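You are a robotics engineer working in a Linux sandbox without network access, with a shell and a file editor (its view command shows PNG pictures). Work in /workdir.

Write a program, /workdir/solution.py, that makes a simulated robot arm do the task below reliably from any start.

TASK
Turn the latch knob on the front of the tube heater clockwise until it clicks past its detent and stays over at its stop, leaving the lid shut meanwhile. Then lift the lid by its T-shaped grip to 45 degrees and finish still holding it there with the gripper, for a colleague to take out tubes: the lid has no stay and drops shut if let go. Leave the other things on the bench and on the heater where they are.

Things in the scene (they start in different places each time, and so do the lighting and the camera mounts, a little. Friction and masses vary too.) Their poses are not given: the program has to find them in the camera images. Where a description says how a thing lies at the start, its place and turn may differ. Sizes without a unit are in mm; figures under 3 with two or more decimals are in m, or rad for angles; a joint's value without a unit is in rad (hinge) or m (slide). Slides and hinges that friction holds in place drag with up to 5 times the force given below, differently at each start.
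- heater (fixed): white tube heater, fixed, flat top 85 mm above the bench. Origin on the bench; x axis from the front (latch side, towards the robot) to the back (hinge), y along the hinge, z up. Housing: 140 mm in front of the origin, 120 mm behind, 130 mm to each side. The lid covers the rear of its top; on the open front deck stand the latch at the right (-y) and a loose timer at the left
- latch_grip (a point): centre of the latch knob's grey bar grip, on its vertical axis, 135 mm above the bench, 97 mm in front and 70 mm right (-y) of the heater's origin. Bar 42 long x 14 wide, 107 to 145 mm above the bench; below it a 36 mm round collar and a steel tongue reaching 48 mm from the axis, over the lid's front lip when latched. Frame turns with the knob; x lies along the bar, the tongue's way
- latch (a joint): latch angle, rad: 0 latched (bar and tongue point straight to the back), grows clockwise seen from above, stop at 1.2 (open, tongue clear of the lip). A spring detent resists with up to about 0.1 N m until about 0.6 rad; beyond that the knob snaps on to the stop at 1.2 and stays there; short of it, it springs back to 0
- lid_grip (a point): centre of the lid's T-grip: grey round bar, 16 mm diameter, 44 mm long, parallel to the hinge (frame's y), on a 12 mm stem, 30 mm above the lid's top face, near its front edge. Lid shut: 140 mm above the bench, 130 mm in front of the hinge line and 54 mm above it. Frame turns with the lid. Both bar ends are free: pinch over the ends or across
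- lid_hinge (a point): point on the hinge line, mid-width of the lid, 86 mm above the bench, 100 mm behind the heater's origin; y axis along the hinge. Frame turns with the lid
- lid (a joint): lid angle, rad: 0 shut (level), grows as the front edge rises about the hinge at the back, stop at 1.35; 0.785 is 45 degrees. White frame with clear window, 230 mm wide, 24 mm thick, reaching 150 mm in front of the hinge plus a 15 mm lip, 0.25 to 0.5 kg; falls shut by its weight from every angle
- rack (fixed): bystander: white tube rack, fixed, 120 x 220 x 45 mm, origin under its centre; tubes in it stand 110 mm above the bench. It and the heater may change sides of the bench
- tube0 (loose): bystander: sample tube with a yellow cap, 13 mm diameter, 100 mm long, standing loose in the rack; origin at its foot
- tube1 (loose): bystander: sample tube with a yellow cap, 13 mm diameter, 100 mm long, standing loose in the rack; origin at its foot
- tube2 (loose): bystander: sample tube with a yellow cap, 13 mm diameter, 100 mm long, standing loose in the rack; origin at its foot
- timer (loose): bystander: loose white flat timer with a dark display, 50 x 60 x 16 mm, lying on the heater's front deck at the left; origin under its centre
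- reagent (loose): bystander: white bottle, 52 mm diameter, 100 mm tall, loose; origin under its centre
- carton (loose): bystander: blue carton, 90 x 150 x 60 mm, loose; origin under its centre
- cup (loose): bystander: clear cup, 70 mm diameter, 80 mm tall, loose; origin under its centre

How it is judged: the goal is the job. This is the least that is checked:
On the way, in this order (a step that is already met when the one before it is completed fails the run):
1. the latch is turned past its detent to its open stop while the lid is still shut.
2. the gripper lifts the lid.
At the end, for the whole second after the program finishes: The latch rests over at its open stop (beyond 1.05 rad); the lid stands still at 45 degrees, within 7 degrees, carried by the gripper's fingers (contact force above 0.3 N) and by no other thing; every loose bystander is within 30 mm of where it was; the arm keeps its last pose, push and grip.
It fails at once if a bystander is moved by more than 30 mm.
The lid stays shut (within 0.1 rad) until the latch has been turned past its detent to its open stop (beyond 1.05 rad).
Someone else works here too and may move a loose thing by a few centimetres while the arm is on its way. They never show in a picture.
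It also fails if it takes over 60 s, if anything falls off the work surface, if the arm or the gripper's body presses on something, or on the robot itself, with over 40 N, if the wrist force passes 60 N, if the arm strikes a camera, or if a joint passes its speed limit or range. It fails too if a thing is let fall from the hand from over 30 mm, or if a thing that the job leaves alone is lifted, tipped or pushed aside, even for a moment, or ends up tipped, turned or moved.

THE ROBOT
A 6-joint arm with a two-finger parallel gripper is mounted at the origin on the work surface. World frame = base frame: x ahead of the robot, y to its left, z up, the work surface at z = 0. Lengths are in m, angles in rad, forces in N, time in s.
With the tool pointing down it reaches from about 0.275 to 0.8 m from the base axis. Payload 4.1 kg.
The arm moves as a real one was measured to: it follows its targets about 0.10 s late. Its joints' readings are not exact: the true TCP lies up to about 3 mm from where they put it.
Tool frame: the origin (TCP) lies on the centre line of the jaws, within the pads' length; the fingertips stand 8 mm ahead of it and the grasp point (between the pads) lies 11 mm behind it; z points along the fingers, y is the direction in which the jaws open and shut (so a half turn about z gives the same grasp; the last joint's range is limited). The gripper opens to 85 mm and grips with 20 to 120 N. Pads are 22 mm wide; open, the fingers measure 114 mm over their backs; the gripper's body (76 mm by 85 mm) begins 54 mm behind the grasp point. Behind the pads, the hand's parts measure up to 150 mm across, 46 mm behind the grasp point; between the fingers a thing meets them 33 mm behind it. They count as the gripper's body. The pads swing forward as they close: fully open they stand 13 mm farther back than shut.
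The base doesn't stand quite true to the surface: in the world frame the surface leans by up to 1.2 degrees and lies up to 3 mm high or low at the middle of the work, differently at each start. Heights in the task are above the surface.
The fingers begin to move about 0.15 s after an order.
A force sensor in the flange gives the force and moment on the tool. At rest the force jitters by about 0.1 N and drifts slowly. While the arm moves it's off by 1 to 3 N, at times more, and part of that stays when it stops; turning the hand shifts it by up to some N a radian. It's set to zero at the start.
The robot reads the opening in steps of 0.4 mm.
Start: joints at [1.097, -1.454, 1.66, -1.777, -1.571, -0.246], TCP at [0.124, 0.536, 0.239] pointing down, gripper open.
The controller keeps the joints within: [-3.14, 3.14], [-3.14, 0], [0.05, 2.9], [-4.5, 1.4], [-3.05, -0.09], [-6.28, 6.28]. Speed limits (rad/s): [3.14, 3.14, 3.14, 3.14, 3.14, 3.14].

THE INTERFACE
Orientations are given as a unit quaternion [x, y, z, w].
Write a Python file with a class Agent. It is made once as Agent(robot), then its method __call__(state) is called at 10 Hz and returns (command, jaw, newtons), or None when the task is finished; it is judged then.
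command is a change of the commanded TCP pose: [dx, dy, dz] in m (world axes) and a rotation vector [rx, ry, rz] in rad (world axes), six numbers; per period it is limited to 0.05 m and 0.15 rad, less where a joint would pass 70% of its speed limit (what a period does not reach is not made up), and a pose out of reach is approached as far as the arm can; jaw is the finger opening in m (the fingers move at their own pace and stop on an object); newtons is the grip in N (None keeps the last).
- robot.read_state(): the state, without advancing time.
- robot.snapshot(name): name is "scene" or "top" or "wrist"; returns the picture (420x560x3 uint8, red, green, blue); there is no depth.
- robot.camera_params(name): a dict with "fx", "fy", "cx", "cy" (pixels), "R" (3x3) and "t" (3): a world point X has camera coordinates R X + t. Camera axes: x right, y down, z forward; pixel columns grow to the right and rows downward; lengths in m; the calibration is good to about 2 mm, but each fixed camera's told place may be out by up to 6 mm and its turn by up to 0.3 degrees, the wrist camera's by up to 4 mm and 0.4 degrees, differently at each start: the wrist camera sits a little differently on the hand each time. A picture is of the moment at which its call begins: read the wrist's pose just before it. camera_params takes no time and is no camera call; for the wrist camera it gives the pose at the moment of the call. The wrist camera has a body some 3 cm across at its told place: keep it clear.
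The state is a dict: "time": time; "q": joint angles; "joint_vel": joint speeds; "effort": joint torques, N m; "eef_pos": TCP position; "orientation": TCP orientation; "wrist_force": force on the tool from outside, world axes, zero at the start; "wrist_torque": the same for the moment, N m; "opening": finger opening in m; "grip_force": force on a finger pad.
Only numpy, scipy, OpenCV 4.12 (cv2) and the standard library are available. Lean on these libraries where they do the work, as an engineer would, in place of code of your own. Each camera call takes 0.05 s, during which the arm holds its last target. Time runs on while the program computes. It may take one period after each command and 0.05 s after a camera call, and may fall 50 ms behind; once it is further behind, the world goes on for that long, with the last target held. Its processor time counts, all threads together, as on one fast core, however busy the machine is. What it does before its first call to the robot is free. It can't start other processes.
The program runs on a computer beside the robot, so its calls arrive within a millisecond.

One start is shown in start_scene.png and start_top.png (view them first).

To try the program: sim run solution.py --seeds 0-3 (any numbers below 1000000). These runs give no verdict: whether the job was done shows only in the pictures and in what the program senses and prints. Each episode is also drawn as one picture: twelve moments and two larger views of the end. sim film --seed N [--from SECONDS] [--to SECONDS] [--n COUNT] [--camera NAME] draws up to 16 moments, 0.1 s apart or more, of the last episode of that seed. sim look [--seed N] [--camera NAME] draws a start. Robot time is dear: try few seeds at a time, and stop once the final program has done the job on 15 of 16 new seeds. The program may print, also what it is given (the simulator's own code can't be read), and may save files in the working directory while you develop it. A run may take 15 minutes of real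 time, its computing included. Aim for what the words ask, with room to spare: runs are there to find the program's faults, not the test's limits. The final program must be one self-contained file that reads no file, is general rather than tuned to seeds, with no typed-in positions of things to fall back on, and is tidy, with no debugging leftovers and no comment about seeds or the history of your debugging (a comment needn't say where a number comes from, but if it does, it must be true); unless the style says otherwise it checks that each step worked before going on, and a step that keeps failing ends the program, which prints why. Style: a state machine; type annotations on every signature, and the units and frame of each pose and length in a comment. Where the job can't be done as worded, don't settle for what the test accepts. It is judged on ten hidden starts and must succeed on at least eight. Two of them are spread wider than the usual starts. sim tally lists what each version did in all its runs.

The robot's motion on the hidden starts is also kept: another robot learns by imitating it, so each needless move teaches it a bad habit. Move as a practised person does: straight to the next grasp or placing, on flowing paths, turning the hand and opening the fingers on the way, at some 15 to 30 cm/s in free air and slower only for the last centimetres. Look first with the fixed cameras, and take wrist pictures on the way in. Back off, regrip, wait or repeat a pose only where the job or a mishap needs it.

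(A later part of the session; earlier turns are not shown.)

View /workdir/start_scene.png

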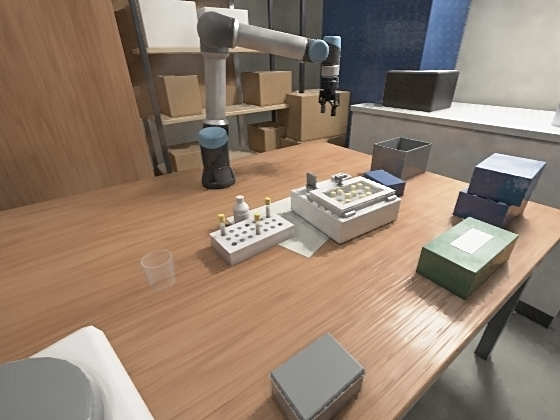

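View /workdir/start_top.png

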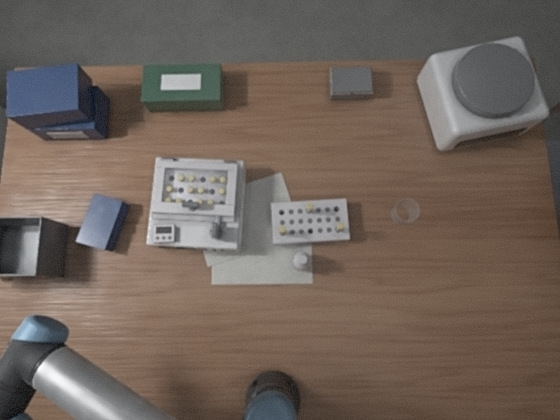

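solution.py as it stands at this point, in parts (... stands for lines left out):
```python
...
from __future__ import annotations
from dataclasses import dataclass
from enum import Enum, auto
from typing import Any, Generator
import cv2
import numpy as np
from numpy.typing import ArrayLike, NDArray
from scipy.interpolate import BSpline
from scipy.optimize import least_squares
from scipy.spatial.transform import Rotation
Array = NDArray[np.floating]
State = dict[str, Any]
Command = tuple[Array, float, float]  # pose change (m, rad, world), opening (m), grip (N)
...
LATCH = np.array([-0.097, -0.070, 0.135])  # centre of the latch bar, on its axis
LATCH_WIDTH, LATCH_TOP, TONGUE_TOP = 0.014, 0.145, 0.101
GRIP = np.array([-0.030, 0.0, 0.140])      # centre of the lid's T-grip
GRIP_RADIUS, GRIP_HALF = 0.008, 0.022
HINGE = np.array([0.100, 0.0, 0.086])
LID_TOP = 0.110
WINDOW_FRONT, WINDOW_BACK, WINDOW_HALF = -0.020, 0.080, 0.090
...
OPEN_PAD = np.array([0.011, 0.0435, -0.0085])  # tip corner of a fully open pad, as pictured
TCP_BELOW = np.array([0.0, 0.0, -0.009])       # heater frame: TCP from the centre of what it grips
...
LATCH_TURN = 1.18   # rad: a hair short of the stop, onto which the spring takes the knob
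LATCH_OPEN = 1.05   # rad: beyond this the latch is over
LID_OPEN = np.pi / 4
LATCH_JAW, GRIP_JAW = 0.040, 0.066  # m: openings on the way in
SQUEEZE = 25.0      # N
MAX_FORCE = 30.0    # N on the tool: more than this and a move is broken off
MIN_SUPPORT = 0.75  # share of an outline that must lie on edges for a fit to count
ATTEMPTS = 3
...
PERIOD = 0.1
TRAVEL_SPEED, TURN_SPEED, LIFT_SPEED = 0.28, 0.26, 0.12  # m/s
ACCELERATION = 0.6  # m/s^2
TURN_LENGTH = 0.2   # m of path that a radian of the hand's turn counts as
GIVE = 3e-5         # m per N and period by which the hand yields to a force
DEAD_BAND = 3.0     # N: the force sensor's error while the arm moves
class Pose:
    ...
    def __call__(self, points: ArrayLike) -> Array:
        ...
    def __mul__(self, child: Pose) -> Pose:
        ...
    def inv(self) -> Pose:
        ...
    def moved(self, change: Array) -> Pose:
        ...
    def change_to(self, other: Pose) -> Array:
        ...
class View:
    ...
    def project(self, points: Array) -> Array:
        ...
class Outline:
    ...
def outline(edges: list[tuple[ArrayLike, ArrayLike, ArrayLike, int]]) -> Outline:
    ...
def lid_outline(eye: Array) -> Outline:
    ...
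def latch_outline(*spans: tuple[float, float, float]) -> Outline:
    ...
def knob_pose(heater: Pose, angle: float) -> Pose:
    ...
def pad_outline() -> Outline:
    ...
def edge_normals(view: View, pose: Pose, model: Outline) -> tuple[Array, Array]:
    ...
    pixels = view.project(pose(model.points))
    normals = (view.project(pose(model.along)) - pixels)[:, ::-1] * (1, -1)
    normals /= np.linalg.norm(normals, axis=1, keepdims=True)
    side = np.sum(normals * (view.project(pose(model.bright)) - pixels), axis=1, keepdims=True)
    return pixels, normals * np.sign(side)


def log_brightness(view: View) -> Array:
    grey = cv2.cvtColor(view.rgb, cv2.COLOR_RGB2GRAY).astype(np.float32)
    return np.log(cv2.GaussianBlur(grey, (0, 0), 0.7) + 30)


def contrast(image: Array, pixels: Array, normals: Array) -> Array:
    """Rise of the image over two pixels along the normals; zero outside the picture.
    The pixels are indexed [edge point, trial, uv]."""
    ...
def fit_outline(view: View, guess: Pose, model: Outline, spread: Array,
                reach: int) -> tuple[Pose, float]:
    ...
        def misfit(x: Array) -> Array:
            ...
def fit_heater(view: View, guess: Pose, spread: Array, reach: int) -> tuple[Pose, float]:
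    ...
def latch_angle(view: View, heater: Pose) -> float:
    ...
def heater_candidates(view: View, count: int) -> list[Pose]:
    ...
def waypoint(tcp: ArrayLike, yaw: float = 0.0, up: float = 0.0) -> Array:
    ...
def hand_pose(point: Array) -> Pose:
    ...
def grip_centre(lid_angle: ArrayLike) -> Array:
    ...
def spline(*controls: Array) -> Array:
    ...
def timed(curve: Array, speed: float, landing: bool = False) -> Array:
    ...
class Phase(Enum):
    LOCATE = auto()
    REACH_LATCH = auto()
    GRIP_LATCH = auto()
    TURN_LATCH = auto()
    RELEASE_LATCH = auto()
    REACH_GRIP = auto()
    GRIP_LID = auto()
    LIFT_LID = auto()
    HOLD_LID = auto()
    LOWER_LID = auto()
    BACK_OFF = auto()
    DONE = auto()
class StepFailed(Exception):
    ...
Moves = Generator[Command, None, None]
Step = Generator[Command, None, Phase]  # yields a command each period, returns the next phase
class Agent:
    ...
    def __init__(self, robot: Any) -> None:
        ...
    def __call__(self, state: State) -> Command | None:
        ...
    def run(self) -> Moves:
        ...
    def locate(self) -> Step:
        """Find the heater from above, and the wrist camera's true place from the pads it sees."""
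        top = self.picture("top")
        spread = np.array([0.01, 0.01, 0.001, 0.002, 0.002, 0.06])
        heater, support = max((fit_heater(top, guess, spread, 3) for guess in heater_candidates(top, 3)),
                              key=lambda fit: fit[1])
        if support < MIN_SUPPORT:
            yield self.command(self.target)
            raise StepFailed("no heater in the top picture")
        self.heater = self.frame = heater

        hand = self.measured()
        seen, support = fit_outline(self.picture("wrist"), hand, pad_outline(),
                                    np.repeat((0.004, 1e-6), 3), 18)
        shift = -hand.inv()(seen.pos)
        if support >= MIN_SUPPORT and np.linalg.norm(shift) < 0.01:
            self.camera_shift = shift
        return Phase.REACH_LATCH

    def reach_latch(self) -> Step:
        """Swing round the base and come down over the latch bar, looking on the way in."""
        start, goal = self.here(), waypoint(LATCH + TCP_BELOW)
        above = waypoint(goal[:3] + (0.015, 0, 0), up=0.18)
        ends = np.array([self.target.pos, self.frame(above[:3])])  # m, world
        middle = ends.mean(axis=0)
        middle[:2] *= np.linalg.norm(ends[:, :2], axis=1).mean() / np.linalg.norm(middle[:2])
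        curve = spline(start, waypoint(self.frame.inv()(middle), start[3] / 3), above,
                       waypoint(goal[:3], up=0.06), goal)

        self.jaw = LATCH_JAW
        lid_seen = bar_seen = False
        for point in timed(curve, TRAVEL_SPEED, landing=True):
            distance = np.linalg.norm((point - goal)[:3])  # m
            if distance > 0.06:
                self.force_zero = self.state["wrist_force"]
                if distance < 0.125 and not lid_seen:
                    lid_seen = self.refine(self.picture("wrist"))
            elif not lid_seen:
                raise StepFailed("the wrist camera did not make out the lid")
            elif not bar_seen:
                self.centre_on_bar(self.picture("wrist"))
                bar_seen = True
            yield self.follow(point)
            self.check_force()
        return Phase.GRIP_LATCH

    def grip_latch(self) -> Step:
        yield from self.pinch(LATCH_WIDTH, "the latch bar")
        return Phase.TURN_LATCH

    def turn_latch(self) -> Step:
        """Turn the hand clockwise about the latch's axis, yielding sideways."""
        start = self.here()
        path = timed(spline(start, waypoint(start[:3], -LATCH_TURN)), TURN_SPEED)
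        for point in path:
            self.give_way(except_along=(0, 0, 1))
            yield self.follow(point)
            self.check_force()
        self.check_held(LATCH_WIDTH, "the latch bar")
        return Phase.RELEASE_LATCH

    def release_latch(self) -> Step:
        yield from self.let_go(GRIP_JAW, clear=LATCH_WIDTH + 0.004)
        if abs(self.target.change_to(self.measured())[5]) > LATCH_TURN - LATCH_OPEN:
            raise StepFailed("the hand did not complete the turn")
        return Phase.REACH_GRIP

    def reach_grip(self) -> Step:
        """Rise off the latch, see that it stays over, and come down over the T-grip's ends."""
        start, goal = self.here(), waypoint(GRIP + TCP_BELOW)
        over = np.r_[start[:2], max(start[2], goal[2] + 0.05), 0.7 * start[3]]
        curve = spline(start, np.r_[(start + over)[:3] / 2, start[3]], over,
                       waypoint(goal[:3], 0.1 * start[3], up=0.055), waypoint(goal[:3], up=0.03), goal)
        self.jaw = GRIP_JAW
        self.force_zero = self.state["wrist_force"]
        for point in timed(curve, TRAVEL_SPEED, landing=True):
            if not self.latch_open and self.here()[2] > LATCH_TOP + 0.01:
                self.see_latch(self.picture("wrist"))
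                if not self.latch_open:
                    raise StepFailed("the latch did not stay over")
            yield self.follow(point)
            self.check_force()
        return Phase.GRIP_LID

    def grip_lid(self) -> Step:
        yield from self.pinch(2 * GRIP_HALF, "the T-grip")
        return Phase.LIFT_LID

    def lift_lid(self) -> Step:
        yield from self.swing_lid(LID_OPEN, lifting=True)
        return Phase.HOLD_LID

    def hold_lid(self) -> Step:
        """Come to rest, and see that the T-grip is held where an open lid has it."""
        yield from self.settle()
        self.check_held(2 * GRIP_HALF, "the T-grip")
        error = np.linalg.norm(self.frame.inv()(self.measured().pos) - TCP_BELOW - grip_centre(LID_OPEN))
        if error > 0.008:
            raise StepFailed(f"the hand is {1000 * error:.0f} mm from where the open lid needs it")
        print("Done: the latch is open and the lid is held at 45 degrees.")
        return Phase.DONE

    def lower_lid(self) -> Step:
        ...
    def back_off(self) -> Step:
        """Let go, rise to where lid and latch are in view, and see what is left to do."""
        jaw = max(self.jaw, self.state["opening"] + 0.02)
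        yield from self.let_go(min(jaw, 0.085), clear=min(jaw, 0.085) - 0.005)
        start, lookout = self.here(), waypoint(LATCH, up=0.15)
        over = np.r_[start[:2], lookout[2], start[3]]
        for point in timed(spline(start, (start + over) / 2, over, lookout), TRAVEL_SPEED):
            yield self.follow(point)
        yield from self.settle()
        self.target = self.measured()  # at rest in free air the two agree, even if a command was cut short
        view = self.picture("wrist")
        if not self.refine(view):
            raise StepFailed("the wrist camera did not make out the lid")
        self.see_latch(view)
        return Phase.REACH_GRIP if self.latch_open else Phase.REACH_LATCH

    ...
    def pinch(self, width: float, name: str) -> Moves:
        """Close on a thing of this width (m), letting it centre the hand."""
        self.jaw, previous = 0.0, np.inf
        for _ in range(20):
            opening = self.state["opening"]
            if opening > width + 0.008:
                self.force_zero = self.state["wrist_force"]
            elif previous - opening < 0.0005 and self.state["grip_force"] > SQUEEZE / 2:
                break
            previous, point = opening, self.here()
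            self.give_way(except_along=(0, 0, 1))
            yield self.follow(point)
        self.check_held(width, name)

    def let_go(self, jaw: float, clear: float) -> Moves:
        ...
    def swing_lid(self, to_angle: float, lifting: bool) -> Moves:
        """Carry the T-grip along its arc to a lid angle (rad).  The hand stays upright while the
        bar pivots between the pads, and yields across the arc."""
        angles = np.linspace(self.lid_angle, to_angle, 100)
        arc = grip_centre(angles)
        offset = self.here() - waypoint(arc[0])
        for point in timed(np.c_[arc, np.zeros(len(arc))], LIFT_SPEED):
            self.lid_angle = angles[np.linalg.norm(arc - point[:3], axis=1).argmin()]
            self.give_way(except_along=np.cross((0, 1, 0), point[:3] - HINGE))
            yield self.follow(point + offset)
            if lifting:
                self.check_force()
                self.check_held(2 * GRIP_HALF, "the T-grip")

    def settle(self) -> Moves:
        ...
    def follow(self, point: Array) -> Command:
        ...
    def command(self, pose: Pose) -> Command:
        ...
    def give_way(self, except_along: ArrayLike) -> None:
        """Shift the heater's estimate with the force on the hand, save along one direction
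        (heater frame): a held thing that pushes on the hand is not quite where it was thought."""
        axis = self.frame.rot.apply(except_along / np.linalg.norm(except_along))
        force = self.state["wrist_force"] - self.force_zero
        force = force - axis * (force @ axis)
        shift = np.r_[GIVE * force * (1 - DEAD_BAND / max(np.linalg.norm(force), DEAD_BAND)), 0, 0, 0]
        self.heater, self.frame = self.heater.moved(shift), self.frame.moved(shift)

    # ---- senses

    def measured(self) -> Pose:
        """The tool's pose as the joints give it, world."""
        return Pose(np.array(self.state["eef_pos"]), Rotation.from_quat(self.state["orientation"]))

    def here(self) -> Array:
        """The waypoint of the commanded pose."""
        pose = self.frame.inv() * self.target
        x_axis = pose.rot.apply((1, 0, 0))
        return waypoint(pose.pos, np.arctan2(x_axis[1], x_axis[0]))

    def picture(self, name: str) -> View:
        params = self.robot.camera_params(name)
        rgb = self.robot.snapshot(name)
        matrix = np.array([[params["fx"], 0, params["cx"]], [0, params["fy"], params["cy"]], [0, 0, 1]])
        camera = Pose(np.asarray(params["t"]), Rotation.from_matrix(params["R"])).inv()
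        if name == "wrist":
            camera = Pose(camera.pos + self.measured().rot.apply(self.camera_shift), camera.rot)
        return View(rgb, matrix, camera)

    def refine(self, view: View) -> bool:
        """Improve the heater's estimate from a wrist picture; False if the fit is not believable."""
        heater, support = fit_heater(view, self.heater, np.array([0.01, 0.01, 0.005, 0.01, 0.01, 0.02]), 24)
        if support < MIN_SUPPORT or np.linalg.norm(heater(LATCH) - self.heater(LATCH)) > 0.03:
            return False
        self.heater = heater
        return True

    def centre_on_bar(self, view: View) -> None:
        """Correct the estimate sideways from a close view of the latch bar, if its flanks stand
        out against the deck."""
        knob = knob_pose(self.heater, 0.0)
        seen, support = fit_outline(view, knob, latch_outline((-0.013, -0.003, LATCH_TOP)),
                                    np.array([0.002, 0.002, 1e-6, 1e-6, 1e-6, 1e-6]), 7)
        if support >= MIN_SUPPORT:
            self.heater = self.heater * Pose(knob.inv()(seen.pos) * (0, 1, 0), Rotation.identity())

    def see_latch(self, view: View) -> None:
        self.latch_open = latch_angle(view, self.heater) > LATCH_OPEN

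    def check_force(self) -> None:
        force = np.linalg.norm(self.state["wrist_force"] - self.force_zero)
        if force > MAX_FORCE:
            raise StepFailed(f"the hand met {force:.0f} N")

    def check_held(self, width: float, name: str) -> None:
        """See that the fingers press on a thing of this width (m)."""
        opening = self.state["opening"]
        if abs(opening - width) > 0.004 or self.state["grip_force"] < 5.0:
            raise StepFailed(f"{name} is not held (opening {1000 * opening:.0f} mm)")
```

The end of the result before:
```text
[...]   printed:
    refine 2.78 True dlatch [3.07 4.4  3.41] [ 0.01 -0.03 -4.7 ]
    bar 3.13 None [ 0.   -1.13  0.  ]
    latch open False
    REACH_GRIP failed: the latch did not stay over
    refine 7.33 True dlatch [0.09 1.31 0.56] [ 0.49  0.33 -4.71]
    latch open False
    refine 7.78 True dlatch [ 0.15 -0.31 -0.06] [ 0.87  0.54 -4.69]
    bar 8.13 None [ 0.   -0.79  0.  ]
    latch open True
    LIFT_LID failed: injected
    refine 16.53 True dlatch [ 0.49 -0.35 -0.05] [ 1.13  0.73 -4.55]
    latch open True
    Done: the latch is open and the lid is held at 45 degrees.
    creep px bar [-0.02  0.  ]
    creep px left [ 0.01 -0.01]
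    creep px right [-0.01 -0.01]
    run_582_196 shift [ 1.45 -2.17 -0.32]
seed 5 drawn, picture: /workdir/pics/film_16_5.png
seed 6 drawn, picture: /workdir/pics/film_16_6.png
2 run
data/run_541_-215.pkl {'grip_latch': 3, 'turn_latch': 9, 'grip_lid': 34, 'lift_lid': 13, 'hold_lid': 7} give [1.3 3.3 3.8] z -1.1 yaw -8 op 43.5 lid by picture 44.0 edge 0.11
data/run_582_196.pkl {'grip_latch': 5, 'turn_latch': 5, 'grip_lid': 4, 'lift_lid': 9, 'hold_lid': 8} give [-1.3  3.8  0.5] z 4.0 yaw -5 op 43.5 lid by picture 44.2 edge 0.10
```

```bash
cd /workdir; python3 - <<'E'
s=open('solution.py').read()
def rep(a,b):
    global s
    assert s.count(a)==1,(a,s.count(a)); s=s.replace(a,b)
rep('''            opening = self.state["opening"]
            if opening > width + 0.008:
                self.force_zero = self.state["wrist_force"]
            elif previous - opening < 0.0005 and self.state["grip_force"] > SQUEEZE / 2:
                break
''','''            opening = self.state["opening"]
            closed = previous - opening < 0.0005 and self.state["grip_force"] > SQUEEZE / 2
            if opening > width + 0.008:
                self.force_zero = self.state["wrist_force"]
            elif closed and np.linalg.norm(self.force()[:2]) < MAX_FORCE / 2:
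                break
''')
rep('''        force = self.state["wrist_force"] - self.force_zero
        force = force - axis * (force @ axis)
''','''        force = self.force() - axis * (self.force() @ axis)
''')
rep('np.linalg.norm(self.state["wrist_force"] - self.force_zero)','np.linalg.norm(self.force())')
rep('''    def here(self)''','''    def force(self) -> Array:
        """The force on the tool (N, world) since it was last free."""
        return self.state["wrist_force"] - self.force_zero

    def here(self)''')
rep('''        path = timed(spline(start, waypoint(start[:3], -LATCH_TURN)), TURN_SPEED)
        for point in path:''','''        for point in timed(spline(start, waypoint(start[:3], -LATCH_TURN)), TURN_SPEED):''')
rep('''        if support >= MIN_SUPPORT and np.linalg.norm(shift) < 0.01:
            self.camera_shift = shift
''','''        if support >= MIN_SUPPORT and np.linalg.norm(shift) < 0.01:
            self.camera_shift = shift
        else:
            print("The pads were not made out: using the wrist camera's told place.")
''')
rep('''    def grip_latch(self) -> Step:
''','''    def grip_latch(self) -> Step:
        """Pinch the latch bar across its width."""
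''')
rep('''    def release_latch(self) -> Step:
''','''    def release_latch(self) -> Step:
        """Open the fingers; the hand may leave as soon as they are off the bar."""
''')
rep('''    def grip_lid(self) -> Step:
''','''    def grip_lid(self) -> Step:
        """Pinch the T-grip over its ends."""
''')
rep('''    def lift_lid(self) -> Step:
''','''    def lift_lid(self) -> Step:
        """Swing the lid up to 45 degrees."""
''')
rep('''    def picture(self, name: str) -> View:
''','''    def picture(self, name: str) -> View:
        """A picture from the named camera, with its pose in the world."""
''')
rep('''    def see_latch(self, view: View) -> None:
''','''    def see_latch(self, view: View) -> None:
        """Note whether a wrist picture shows the latch over at its stop."""
''')
rep('''    def check_force(self) -> None:
''','''    def check_force(self) -> None:
        """See that the hand is not pushing on anything."""
''')
rep('''def log_brightness(view: View) -> Array:
''','''def log_brightness(view: View) -> Array:
    """The picture on a scale on which an edge counts alike in light and in shade."""
''')
rep('''        start, goal = self.here(), waypoint(LATCH + TCP_BELOW)
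''','''        start, goal = self.here(), waypoint(LATCH + TCP_BELOW)  # m, rad, heater frame
''')
rep('''        start, goal = self.here(), waypoint(GRIP + TCP_BELOW)
''','''        start, goal = self.here(), waypoint(GRIP + TCP_BELOW)  # m, rad, heater frame
''')
rep('''waypoint(LATCH, up=0.15)
''','''waypoint(LATCH, up=0.15)  # m, rad, heater frame
''')
rep('''0.002, 0.002, 0.06])
''','''0.002, 0.002, 0.06])  # m, rad, world
''')
rep('''        heater, support = fit_heater(view, self.heater, np.array([0.01, 0.01, 0.005, 0.01, 0.01, 0.02]), 24)
''','''        spread = np.array([0.01, 0.01, 0.005, 0.01, 0.01, 0.02])  # m, rad, world
        heater, support = fit_heater(view, self.heater, spread, 24)
''')
rep('''        seen, support = fit_outline(view, knob, latch_outline((-0.013, -0.003, LATCH_TOP)),
                                    np.array([0.002, 0.002, 1e-6, 1e-6, 1e-6, 1e-6]), 7)
''','''        spread = np.array([0.002, 0.002, 1e-6, 1e-6, 1e-6, 1e-6])  # m, rad, world
        seen, support = fit_outline(view, knob, latch_outline((-0.013, -0.003, LATCH_TOP)), spread, 7)
''')
rep('''        seen, support = fit_outline(self.picture("wrist"), hand, pad_outline(),
                                    np.repeat((0.004, 1e-6), 3), 18)
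        shift = -hand.inv()(seen.pos)
''','''        spread = np.repeat((0.004, 1e-6), 3)  # m, rad, world
        seen, support = fit_outline(self.picture("wrist"), hand, pad_outline(), spread, 18)
        shift = -hand.inv()(seen.pos)  # m, tool frame
''')
rep('''        arc = grip_centre(angles)
''','''        arc = grip_centre(angles)  # m, heater frame
''')
rep('''        jaw = max(self.jaw, self.state["opening"] + 0.02)
        yield from self.let_go(min(jaw, 0.085), clear=min(jaw, 0.085) - 0.005)
''','''        jaw = min(max(self.jaw, self.state["opening"] + 0.02), 0.085)  # m
        yield from self.let_go(jaw, clear=jaw - 0.005)
''')
rep('''        error = np.linalg.norm(self.frame.inv()(self.measured().pos) - TCP_BELOW - grip_centre(LID_OPEN))
''','''        held = self.frame.inv()(self.measured().pos) - TCP_BELOW  # m, heater frame
        error = np.linalg.norm(held - grip_centre(LID_OPEN))
''')
open('solution.py','w').write(s)
E
cat solution.py; awk 'length>105' solution.py
```

View /workdir/pics/film_16_5.png

```text
"""Turn the tube heater's latch open, then lift its lid to 45 degrees and hold it there.

Lengths are in m, angles in rad, forces in N, times in s.  Frames:
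  world   the robot's base: x ahead, y left, z up
  heater  origin on the bench under the heater: x to the hinge, y along it, z up
  tool    origin at the TCP: z along the fingers, y along the jaws' travel, x to the camera
"""
from __future__ import annotations

from dataclasses import dataclass
from enum import Enum, auto
from typing import Any, Generator

import cv2
import numpy as np
from numpy.typing import ArrayLike, NDArray
from scipy.interpolate import BSpline
from scipy.optimize import least_squares
from scipy.spatial.transform import Rotation

Array = NDArray[np.floating]
State = dict[str, Any]
Command = tuple[Array, float, float]  # pose change (m, rad, world), opening (m), grip (N)

# The heater (m, heater frame, lid shut).
LATCH = np.array([-0.097, -0.070, 0.135])  # centre of the latch bar, on its axis
LATCH_WIDTH, LATCH_TOP, TONGUE_TOP = 0.014, 0.145, 0.101
GRIP = np.array([-0.030, 0.0, 0.140])      # centre of the lid's T-grip
GRIP_RADIUS, GRIP_HALF = 0.008, 0.022
HINGE = np.array([0.100, 0.0, 0.086])
LID_TOP = 0.110
WINDOW_FRONT, WINDOW_BACK, WINDOW_HALF = -0.020, 0.080, 0.090

# The hand (m, tool frame).
OPEN_PAD = np.array([0.011, 0.0435, -0.0085])  # tip corner of a fully open pad, as pictured
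TCP_BELOW = np.array([0.0, 0.0, -0.009])       # heater frame: TCP from the centre of what it grips

# The job.
LATCH_TURN = 1.18   # rad: a hair short of the stop, onto which the spring takes the knob
LATCH_OPEN = 1.05   # rad: beyond this the latch is over
LID_OPEN = np.pi / 4
LATCH_JAW, GRIP_JAW = 0.040, 0.066  # m: openings on the way in
SQUEEZE = 25.0      # N
MAX_FORCE = 30.0    # N on the tool: more than this and a move is broken off
MIN_SUPPORT = 0.75  # share of an outline that must lie on edges for a fit to count
ATTEMPTS = 3

# Motion.
PERIOD = 0.1
TRAVEL_SPEED, TURN_SPEED, LIFT_SPEED = 0.28, 0.26, 0.12  # m/s
ACCELERATION = 0.6  # m/s^2
TURN_LENGTH = 0.2   # m of path that a radian of the hand's turn counts as
GIVE = 3e-5         # m per N and period by which the hand yields to a force
DEAD_BAND = 3.0     # N: the force sensor's error while the arm moves


@dataclass(frozen=True)
class Pose:
    """A frame within a parent frame: origin (m) and rotation."""

    pos: Array
    rot: Rotation

    def __call__(self, points: ArrayLike) -> Array:
        """Points (m) of this frame, in the parent frame."""
        return np.asarray(points) @ self.rot.as_matrix().T + self.pos

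    def __mul__(self, child: Pose) -> Pose:
        return Pose(self(child.pos), self.rot * child.rot)

    def inv(self) -> Pose:
        return Pose(-self.rot.inv().apply(self.pos), self.rot.inv())

    def moved(self, change: Array) -> Pose:
        """This pose after a shift (m) and a turn (rotation vector, rad), parent axes."""
        return Pose(self.pos + change[:3], Rotation.from_rotvec(change[3:]) * self.rot)

    def change_to(self, other: Pose) -> Array:
        """The shift (m) and turn (rad), parent axes, that lead to the other pose."""
        return np.r_[other.pos - self.pos, (other.rot * self.rot.inv()).as_rotvec()]


# ---------------------------------------------------------------- vision

@dataclass(frozen=True)
class View:
    """A picture with the camera that took it."""

    rgb: NDArray[np.uint8]
    matrix: Array  # intrinsics, pixels
    camera: Pose   # world frame

    def project(self, points: Array) -> Array:
        """Pixels of points (m, world)."""
        rays = (points - self.camera.pos) @ self.camera.rot.as_matrix() @ self.matrix.T
        return rays[..., :2] / rays[..., 2:]


@dataclass(frozen=True)
class Outline:
    """Points on a body's edges, and for each a point a little to the edge's bright side and
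    one a little farther along the edge (m, the body's frame)."""

    points: Array
    bright: Array
    along: Array
    edge: NDArray[np.integer]  # which straight edge each point lies on


def outline(edges: list[tuple[ArrayLike, ArrayLike, ArrayLike, int]]) -> Outline:
    """Sample straight edges, each (start, end, direction to the bright side, sample count)."""
    points, bright, along = [], [], []
    for start, end, side, count in edges:
        samples = np.linspace(start, end, count)
        points.append(samples)
        bright.append(samples + 0.001 * np.asarray(side))
        along.append(samples + 0.01 * np.subtract(end, start))
    return Outline(np.vstack(points), np.vstack(bright), np.vstack(along),
                   np.repeat(np.arange(len(edges)), [len(p) for p in points]))


def lid_outline(eye: Array) -> Outline:
    """The shut lid's window and T-grip as seen from the eye (m, heater frame)."""
    front, back, half, z, inset = WINDOW_FRONT, WINDOW_BACK, WINDOW_HALF, LID_TOP, 0.005
    edges = [((back, inset - half, z), (back, half - inset, z), (1, 0, 0), 24)]
    sight = (eye - GRIP) * (1, 0, 1)
    across = np.cross((0, 1, 0), sight / np.linalg.norm(sight))
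    length = np.array([0, 0.8 * GRIP_HALF, 0])
    for s in (1, -1):
        flank = GRIP + s * GRIP_RADIUS * across
        edges += [
            ((front + inset, s * half, z), (back - inset, s * half, z), (0, s, 0), 20),
            ((front, s * 0.025, z), (front, s * (half - inset), z), (-1, 0, 0), 14),
            (flank - length, flank + length, s * across, 6),
        ]
    return outline(edges)


def latch_outline(*spans: tuple[float, float, float]) -> Outline:
    """Both flanks of the latch over spans (from x, to x, height), in m, in the knob's frame:
    origin on the bench under its axis, x along the bar."""
    return outline([((start, s * LATCH_WIDTH / 2, z), (end, s * LATCH_WIDTH / 2, z), (0, s, 0), 12)
                    for start, end, z in spans for s in (1, -1)])


def knob_pose(heater: Pose, angle: float) -> Pose:
    """The knob's frame in the world at a latch angle (rad)."""
    return heater * Pose(LATCH * (1, 1, 0), Rotation.from_euler("z", -angle))


def pad_outline() -> Outline:
    """The tip and the far side of both pads' faces, hand fully open (m, tool frame)."""
    half, gap, tip = OPEN_PAD
    edges = []
    for s in (1, -1):
        edges += [
            ((0.006, s * gap, tip), (-0.007, s * gap, tip), (0, -s, 0), 12),
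            ((-half, s * gap, tip - 0.006), (-half, s * gap, tip - 0.023), (0, -s, 0), 12),
        ]
    return outline(edges)


def edge_normals(view: View, pose: Pose, model: Outline) -> tuple[Array, Array]:
    """Pixels of the outline of a body at the pose (world), and unit normals to the bright side."""
    pixels = view.project(pose(model.points))
    normals = (view.project(pose(model.along)) - pixels)[:, ::-1] * (1, -1)
    normals /= np.linalg.norm(normals, axis=1, keepdims=True)
    side = np.sum(normals * (view.project(pose(model.bright)) - pixels), axis=1, keepdims=True)
    return pixels, normals * np.sign(side)


def log_brightness(view: View) -> Array:
    """The picture on a scale on which an edge counts alike in light and in shade."""
    grey = cv2.cvtColor(view.rgb, cv2.COLOR_RGB2GRAY).astype(np.float32)
    return np.log(cv2.GaussianBlur(grey, (0, 0), 0.7) + 30)


def contrast(image: Array, pixels: Array, normals: Array) -> Array:
    """Rise of the image over two pixels along the normals; zero outside the picture.
    The pixels are indexed [edge point, trial, uv]."""
    ahead, behind = (
        cv2.remap(image, (pixels + s * normals[:, None]).astype(np.float32), None,
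                  cv2.INTER_LINEAR, borderValue=np.nan) for s in (1, -1))
    return np.nan_to_num(ahead - behind)


def fit_outline(view: View, guess: Pose, model: Outline, spread: Array,
                reach: int) -> tuple[Pose, float]:
    """Fit a body's pose (world) to the picture's edges, up to `reach` pixels from the guess.

    `spread` is the guess's uncertainty (m and rad, world axes).  Also returns the share of the
    outline in view that lies on an edge."""
    image = log_brightness(view)
    pixels, normals = edge_normals(view, guess, model)
    change = np.zeros(6)  # in units of the spread
    for band, whole_edges in ((reach, True), (3, True), (2, False), (2, False)):
        steps = np.arange(-band, band + 0.1, 0.25)
        trials = pixels[:, None] + steps[:, None] * normals[:, None]
        rise = cv2.blur(contrast(image, trials, normals), (3, 1))
        pooled = rise
        if whole_edges:
            pooled = np.array([np.clip(rise[model.edge == e], -0.25, 0.25).mean(axis=0)
                               for e in range(model.edge[-1] + 1)])[model.edge]
        best = pooled.argmax(axis=1)
        edge = trials[np.arange(len(best)), best]
        found = (rise[np.arange(len(best)), best] > 0.04) & (best > 0) & (best < len(steps) - 1)

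        def misfit(x: Array) -> Array:
            gap = view.project(guess.moved(x * spread)(model.points[found])) - edge[found]
            gap = np.sum(gap * normals[found], axis=1)
            return np.r_[0.5 * gap / (1 + gap ** 2) ** 0.25, x]  # outliers count linearly

        change = least_squares(misfit, change, method="lm", xtol=1e-3, ftol=1e-3).x
        pixels, normals = edge_normals(view, guess.moved(change * spread), model)

    in_view = np.all((pixels > 2) & (pixels < np.subtract(image.shape[::-1], 3)), axis=1)
    on_edge = found & (np.abs(np.sum((pixels - edge) * normals, axis=1)) < 1.5)
    return guess.moved(change * spread), (on_edge & in_view).sum() / max(in_view.sum(), len(pixels) / 2)


def fit_heater(view: View, guess: Pose, spread: Array, reach: int) -> tuple[Pose, float]:
    """Refine the heater's pose (world) from a picture of its shut lid."""
    return fit_outline(view, guess, lid_outline(guess.inv()(view.camera.pos)), spread, reach)


def latch_angle(view: View, heater: Pose) -> float:
    """The latch angle (rad) at which the flanks of bar and tongue best lie on the picture's edges."""
    image = log_brightness(view)
    model = latch_outline((-0.018, 0.018, LATCH_TOP), (0.024, 0.042, TONGUE_TOP))
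    angles, offsets = np.arange(-0.1, 1.35, 0.05), np.arange(-3, 3.1, 0.5)  # rad; pixels
    scores = []
    for angle in angles:
        pixels, normals = edge_normals(view, knob_pose(heater, angle), model)
        rise = contrast(image, pixels[:, None] + offsets[:, None] * normals[:, None], normals)
        strength = np.clip(np.abs(rise), 0, 0.1)
        scores.append(sum(strength[model.edge == e].mean(axis=0).max() for e in np.unique(model.edge)))
    return float(angles[np.argmax(scores)])


def heater_candidates(view: View, count: int) -> list[Pose]:
    """The likeliest heater poses (world) in the top picture: a dark window in a white frame."""
    cell, radius = 0.005, 26  # plan view at lid height: m per cell, and the kernels' cells
    xs, ys = np.arange(0.15, 1.0, cell), np.arange(-0.65, 0.65, cell)  # m, world
    ground = np.stack(np.meshgrid(xs, ys, LID_TOP, indexing="ij"), axis=-1)[:, :, 0]
    pixels = view.project(ground).astype(np.float32)
    slopes = np.gradient(cv2.remap(log_brightness(view), pixels, None, cv2.INTER_LINEAR))
    slopes = slopes / (np.hypot(*slopes) + np.float32(0.05))
    plan = cv2.remap(view.rgb, pixels, None, cv2.INTER_LINEAR)
    colourless = (plan.min(axis=2) > 0.75 * plan.max(axis=2)).astype(np.float32)

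    model = lid_outline(GRIP + (0, 0, 1))
    turns = Rotation.from_euler("z", np.arange(-76, 77, 4)[:, None], degrees=True)
    scores = []
    for turn in turns:
        normals = turn.apply(model.bright - model.points) / 0.001
        rim = turn.apply(model.points)
        kernels = np.zeros((3, 2 * radius + 1, 2 * radius + 1), np.float32)
        for kernel, points, weights in zip(kernels, (rim, rim, rim + 0.01 * normals),
                                           (normals[:, 0], normals[:, 1], 1.0)):
            np.add.at(kernel, tuple(np.rint(points[:, :2] / cell).astype(int).T + radius), weights)
        along_x, along_y, frame = (cv2.filter2D(image, -1, kernel)
                                   for image, kernel in zip((*slopes, colourless), kernels))
        scores.append((along_x + along_y) * frame)

    scores, poses = np.array(scores), []
    for _ in range(count):
        k, i, j = np.unravel_index(scores.argmax(), scores.shape)
        poses.append(Pose(np.array([xs[i], ys[j], 0.0]), turns[k]))
        scores[:, max(i - 8, 0):i + 9, max(j - 8, 0):j + 9] = -np.inf
    return poses


# ---------------------------------------------------------------- paths
# A waypoint is [x, y, z, yaw]: the TCP (m) and the turn (rad) of the hand, which points
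# down, in the heater frame.  At yaw 0 the jaws travel along the hinge.

def waypoint(tcp: ArrayLike, yaw: float = 0.0, up: float = 0.0) -> Array:
    """The waypoint `up` (m) above a TCP position (m, heater frame)."""
    return np.r_[np.add(tcp, (0, 0, up)), yaw]


def hand_pose(point: Array) -> Pose:
    """The tool's pose at a waypoint, in the heater frame."""
    return Pose(point[:3], Rotation.from_euler("xz", (np.pi, point[3])))


def grip_centre(lid_angle: ArrayLike) -> Array:
    """The T-grip's centre (m, heater frame) at each lid angle (rad)."""
    return HINGE + Rotation.from_rotvec(np.multiply.outer(lid_angle, (0, 1, 0))).apply(GRIP - HINGE)


def spline(*controls: Array) -> Array:
    """A flowing curve of waypoints from the first control waypoint to the last."""
    degree = min(3, len(controls) - 1)
    knots = np.pad(np.linspace(0, 1, len(controls) - degree + 1), degree, mode="edge")
    return BSpline(knots, np.array(controls), degree)(np.linspace(0, 1, 400))


def timed(curve: Array, speed: float, landing: bool = False) -> Array:
    """A waypoint for each period along a curve, from rest to rest at up to `speed` (m/s).
    A landing takes its last centimetres slowly."""
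    lengths = np.linalg.norm(np.diff(curve, axis=0) * (1, 1, 1, TURN_LENGTH), axis=1) + 1e-9
    done = np.cumsum(lengths) - lengths / 2
    left = lengths.sum() - done
    speeds = np.minimum(speed, np.sqrt(2 * ACCELERATION * np.minimum(done, left)))
    if landing:
        speeds = np.minimum(speeds, 0.04 + 2.5 * left)
    times = np.r_[0, np.cumsum(lengths / speeds)]
    ticks = np.linspace(0, times[-1], int(np.ceil(times[-1] / PERIOD)) + 1)[1:]
    return np.column_stack([np.interp(ticks, times, column) for column in curve.T])


# ---------------------------------------------------------------- the state machine

class Phase(Enum):
    LOCATE = auto()
    REACH_LATCH = auto()
    GRIP_LATCH = auto()
    TURN_LATCH = auto()
    RELEASE_LATCH = auto()
    REACH_GRIP = auto()
    GRIP_LID = auto()
    LIFT_LID = auto()
    HOLD_LID = auto()
    LOWER_LID = auto()
    BACK_OFF = auto()
    DONE = auto()


class StepFailed(Exception):
    """A step did not have its effect."""


Moves = Generator[Command, None, None]
Step = Generator[Command, None, Phase]  # yields a command each period, returns the next phase


class Agent:
    """Each phase is a method that yields commands, checks its result and names the next phase."""

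    def __init__(self, robot: Any) -> None:
        cv2.setNumThreads(1)
        self.robot = robot
        self.state: State = robot.read_state()
        self.target = self.measured()      # commanded tool pose, world
        self.heater = self.target          # best estimate of the heater's pose, world; set by LOCATE
        self.frame = self.target           # follows that estimate smoothly; carries the waypoints
        self.camera_shift = np.zeros(3)    # m, tool frame: correction of the wrist camera's place
        self.force_zero = np.zeros(3)      # N, world
        self.jaw = self.state["opening"]   # m, as commanded
        self.latch_open = False
        self.lid_angle = 0.0               # rad, as commanded
        self.commands = self.run()

    def __call__(self, state: State) -> Command | None:
        self.state = state
        return next(self.commands, None)

    def run(self) -> Moves:
        """Go through the phases; after a failure recover and try again, a few times."""
        steps = {  # phase: (what it does, where to go on if it fails)
            Phase.LOCATE: (self.locate, Phase.LOCATE),
            Phase.REACH_LATCH: (self.reach_latch, Phase.BACK_OFF),
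            Phase.GRIP_LATCH: (self.grip_latch, Phase.BACK_OFF),
            Phase.TURN_LATCH: (self.turn_latch, Phase.BACK_OFF),
            Phase.RELEASE_LATCH: (self.release_latch, Phase.BACK_OFF),
            Phase.REACH_GRIP: (self.reach_grip, Phase.BACK_OFF),
            Phase.GRIP_LID: (self.grip_lid, Phase.BACK_OFF),
            Phase.LIFT_LID: (self.lift_lid, Phase.LOWER_LID),
            Phase.HOLD_LID: (self.hold_lid, Phase.LOWER_LID),
            Phase.LOWER_LID: (self.lower_lid, Phase.DONE),
            Phase.BACK_OFF: (self.back_off, Phase.BACK_OFF),
        }
        phase, failures = Phase.LOCATE, 0
        while phase is not Phase.DONE:
            step, recovery = steps[phase]
            try:
                phase = yield from step()
            except StepFailed as reason:
                failures += 1
                print(f"{phase.name} failed: {reason}")
                if failures == ATTEMPTS or recovery is Phase.DONE:
                    print("Giving up: the job is not done.")
                    return
                phase = recovery

    # ---- phases

    def locate(self) -> Step:
        """Find the heater from above, and the wrist camera's true place from the pads it sees."""
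        top = self.picture("top")
        spread = np.array([0.01, 0.01, 0.001, 0.002, 0.002, 0.06])  # m, rad, world
        heater, support = max((fit_heater(top, guess, spread, 3) for guess in heater_candidates(top, 3)),
                              key=lambda fit: fit[1])
        if support < MIN_SUPPORT:
            yield self.command(self.target)
            raise StepFailed("no heater in the top picture")
        self.heater = self.frame = heater

        hand = self.measured()
        spread = np.repeat((0.004, 1e-6), 3)  # m, rad, world
        seen, support = fit_outline(self.picture("wrist"), hand, pad_outline(), spread, 18)
        shift = -hand.inv()(seen.pos)  # m, tool frame
        if support >= MIN_SUPPORT and np.linalg.norm(shift) < 0.01:
            self.camera_shift = shift
        else:
            print("The pads were not made out: using the wrist camera's told place.")
        return Phase.REACH_LATCH

    def reach_latch(self) -> Step:
        """Swing round the base and come down over the latch bar, looking on the way in."""
        start, goal = self.here(), waypoint(LATCH + TCP_BELOW)  # m, rad, heater frame
        above = waypoint(goal[:3] + (0.015, 0, 0), up=0.18)
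        ends = np.array([self.target.pos, self.frame(above[:3])])  # m, world
        middle = ends.mean(axis=0)
        middle[:2] *= np.linalg.norm(ends[:, :2], axis=1).mean() / np.linalg.norm(middle[:2])
        curve = spline(start, waypoint(self.frame.inv()(middle), start[3] / 3), above,
                       waypoint(goal[:3], up=0.06), goal)

        self.jaw = LATCH_JAW
        lid_seen = bar_seen = False
        for point in timed(curve, TRAVEL_SPEED, landing=True):
            distance = np.linalg.norm((point - goal)[:3])  # m
            if distance > 0.06:
                self.force_zero = self.state["wrist_force"]
                if distance < 0.125 and not lid_seen:
                    lid_seen = self.refine(self.picture("wrist"))
            elif not lid_seen:
                raise StepFailed("the wrist camera did not make out the lid")
            elif not bar_seen:
                self.centre_on_bar(self.picture("wrist"))
                bar_seen = True
            yield self.follow(point)
            self.check_force()
        return Phase.GRIP_LATCH

    def grip_latch(self) -> Step:
        """Pinch the latch bar across its width."""
        yield from self.pinch(LATCH_WIDTH, "the latch bar")
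        return Phase.TURN_LATCH

    def turn_latch(self) -> Step:
        """Turn the hand clockwise about the latch's axis, yielding sideways."""
        start = self.here()
        for point in timed(spline(start, waypoint(start[:3], -LATCH_TURN)), TURN_SPEED):
            self.give_way(except_along=(0, 0, 1))
            yield self.follow(point)
            self.check_force()
        self.check_held(LATCH_WIDTH, "the latch bar")
        return Phase.RELEASE_LATCH

    def release_latch(self) -> Step:
        """Open the fingers; the hand may leave as soon as they are off the bar."""
        yield from self.let_go(GRIP_JAW, clear=LATCH_WIDTH + 0.004)
        if abs(self.target.change_to(self.measured())[5]) > LATCH_TURN - LATCH_OPEN:
            raise StepFailed("the hand did not complete the turn")
        return Phase.REACH_GRIP

    def reach_grip(self) -> Step:
        """Rise off the latch, see that it stays over, and come down over the T-grip's ends."""
        start, goal = self.here(), waypoint(GRIP + TCP_BELOW)  # m, rad, heater frame
        over = np.r_[start[:2], max(start[2], goal[2] + 0.05), 0.7 * start[3]]
        curve = spline(start, np.r_[(start + over)[:3] / 2, start[3]], over,
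                       waypoint(goal[:3], 0.1 * start[3], up=0.055), waypoint(goal[:3], up=0.03), goal)
        self.jaw = GRIP_JAW
        self.force_zero = self.state["wrist_force"]
        for point in timed(curve, TRAVEL_SPEED, landing=True):
            if not self.latch_open and self.here()[2] > LATCH_TOP + 0.01:
                self.see_latch(self.picture("wrist"))
                if not self.latch_open:
                    raise StepFailed("the latch did not stay over")
            yield self.follow(point)
            self.check_force()
        return Phase.GRIP_LID

    def grip_lid(self) -> Step:
        """Pinch the T-grip over its ends."""
        yield from self.pinch(2 * GRIP_HALF, "the T-grip")
        return Phase.LIFT_LID

    def lift_lid(self) -> Step:
        """Swing the lid up to 45 degrees."""
        yield from self.swing_lid(LID_OPEN, lifting=True)
        return Phase.HOLD_LID

    def hold_lid(self) -> Step:
        """Come to rest, and see that the T-grip is held where an open lid has it."""
        yield from self.settle()
        self.check_held(2 * GRIP_HALF, "the T-grip")
        held = self.frame.inv()(self.measured().pos) - TCP_BELOW  # m, heater frame
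        error = np.linalg.norm(held - grip_centre(LID_OPEN))
        if error > 0.008:
            raise StepFailed(f"the hand is {1000 * error:.0f} mm from where the open lid needs it")
        print("Done: the latch is open and the lid is held at 45 degrees.")
        return Phase.DONE

    def lower_lid(self) -> Step:
        """Set the lid down before letting go of it."""
        yield from self.swing_lid(0.0, lifting=False)
        return Phase.BACK_OFF

    def back_off(self) -> Step:
        """Let go, rise to where lid and latch are in view, and see what is left to do."""
        jaw = min(max(self.jaw, self.state["opening"] + 0.02), 0.085)  # m
        yield from self.let_go(jaw, clear=jaw - 0.005)
        start, lookout = self.here(), waypoint(LATCH, up=0.15)  # m, rad, heater frame
        over = np.r_[start[:2], lookout[2], start[3]]
        for point in timed(spline(start, (start + over) / 2, over, lookout), TRAVEL_SPEED):
            yield self.follow(point)
        yield from self.settle()
        self.target = self.measured()  # at rest in free air the two agree, even if a command was cut short
        view = self.picture("wrist")
        if not self.refine(view):
            raise StepFailed("the wrist camera did not make out the lid")
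        self.see_latch(view)
        return Phase.REACH_GRIP if self.latch_open else Phase.REACH_LATCH

    # ---- moves

    def pinch(self, width: float, name: str) -> Moves:
        """Close on a thing of this width (m), letting it centre the hand."""
        self.jaw, previous = 0.0, np.inf
        for _ in range(20):
            opening = self.state["opening"]
            closed = previous - opening < 0.0005 and self.state["grip_force"] > SQUEEZE / 2
            if opening > width + 0.008:
                self.force_zero = self.state["wrist_force"]
            elif closed and np.linalg.norm(self.force()[:2]) < MAX_FORCE / 2:
                break
            previous, point = opening, self.here()
            self.give_way(except_along=(0, 0, 1))
            yield self.follow(point)
        self.check_held(width, name)

    def let_go(self, jaw: float, clear: float) -> Moves:
        """Start opening to `jaw` (m) and wait until the opening is past `clear` (m)."""
        self.jaw = jaw
        for _ in range(15):
            yield self.command(self.target)
            if self.state["opening"] > clear:
                return
        raise StepFailed("the fingers did not open")

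    def swing_lid(self, to_angle: float, lifting: bool) -> Moves:
        """Carry the T-grip along its arc to a lid angle (rad).  The hand stays upright while the
        bar pivots between the pads, and yields across the arc."""
        angles = np.linspace(self.lid_angle, to_angle, 100)
        arc = grip_centre(angles)  # m, heater frame
        offset = self.here() - waypoint(arc[0])
        for point in timed(np.c_[arc, np.zeros(len(arc))], LIFT_SPEED):
            self.lid_angle = angles[np.linalg.norm(arc - point[:3], axis=1).argmin()]
            self.give_way(except_along=np.cross((0, 1, 0), point[:3] - HINGE))
            yield self.follow(point + offset)
            if lifting:
                self.check_force()
                self.check_held(2 * GRIP_HALF, "the T-grip")

    def settle(self) -> Moves:
        """Let the arm catch up with its target."""
        for _ in range(3):
            yield self.command(self.target)

    def follow(self, point: Array) -> Command:
        """The command that takes the hand to a waypoint."""
        self.frame = self.frame.moved(0.4 * self.frame.change_to(self.heater))
        return self.command(self.frame * hand_pose(point))

    def command(self, pose: Pose) -> Command:
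        """The command that takes the tool to a pose (world)."""
        change, self.target = self.target.change_to(pose), pose
        return change, self.jaw, SQUEEZE

    def give_way(self, except_along: ArrayLike) -> None:
        """Shift the heater's estimate with the force on the hand, save along one direction
        (heater frame): a held thing that pushes on the hand is not quite where it was thought."""
        axis = self.frame.rot.apply(except_along / np.linalg.norm(except_along))
        force = self.force() - axis * (self.force() @ axis)
        shift = np.r_[GIVE * force * (1 - DEAD_BAND / max(np.linalg.norm(force), DEAD_BAND)), 0, 0, 0]
        self.heater, self.frame = self.heater.moved(shift), self.frame.moved(shift)

    # ---- senses

    def measured(self) -> Pose:
        """The tool's pose as the joints give it, world."""
        return Pose(np.array(self.state["eef_pos"]), Rotation.from_quat(self.state["orientation"]))

    def force(self) -> Array:
        """The force on the tool (N, world) since it was last free."""
        return self.state["wrist_force"] - self.force_zero

    def here(self) -> Array:
        """The waypoint of the commanded pose."""
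        pose = self.frame.inv() * self.target
        x_axis = pose.rot.apply((1, 0, 0))
        return waypoint(pose.pos, np.arctan2(x_axis[1], x_axis[0]))

    def picture(self, name: str) -> View:
        """A picture from the named camera, with its pose in the world."""
        params = self.robot.camera_params(name)
        rgb = self.robot.snapshot(name)
        matrix = np.array([[params["fx"], 0, params["cx"]], [0, params["fy"], params["cy"]], [0, 0, 1]])
        camera = Pose(np.asarray(params["t"]), Rotation.from_matrix(params["R"])).inv()
        if name == "wrist":
            camera = Pose(camera.pos + self.measured().rot.apply(self.camera_shift), camera.rot)
        return View(rgb, matrix, camera)

    def refine(self, view: View) -> bool:
        """Improve the heater's estimate from a wrist picture; False if the fit is not believable."""
        spread = np.array([0.01, 0.01, 0.005, 0.01, 0.01, 0.02])  # m, rad, world
        heater, support = fit_heater(view, self.heater, spread, 24)
        if support < MIN_SUPPORT or np.linalg.norm(heater(LATCH) - self.heater(LATCH)) > 0.03:
            return False
        self.heater = heater
        return True

    def centre_on_bar(self, view: View) -> None:
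        """Correct the estimate sideways from a close view of the latch bar, if its flanks stand
        out against the deck."""
        knob = knob_pose(self.heater, 0.0)
        spread = np.array([0.002, 0.002, 1e-6, 1e-6, 1e-6, 1e-6])  # m, rad, world
        seen, support = fit_outline(view, knob, latch_outline((-0.013, -0.003, LATCH_TOP)), spread, 7)
        if support >= MIN_SUPPORT:
            self.heater = self.heater * Pose(knob.inv()(seen.pos) * (0, 1, 0), Rotation.identity())

    def see_latch(self, view: View) -> None:
        """Note whether a wrist picture shows the latch over at its stop."""
        self.latch_open = latch_angle(view, self.heater) > LATCH_OPEN

    def check_force(self) -> None:
        """See that the hand is not pushing on anything."""
        force = np.linalg.norm(self.force())
        if force > MAX_FORCE:
            raise StepFailed(f"the hand met {force:.0f} N")

    def check_held(self, width: float, name: str) -> None:
        """See that the fingers press on a thing of this width (m)."""
        opening = self.state["opening"]
        if abs(opening - width) > 0.004 or self.state["grip_force"] < 5.0:
            raise StepFailed(f"{name} is not held (opening {1000 * opening:.0f} mm)")
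        self.target = self.measured()  # at rest in free air the two agree, even if a command was cut short
```

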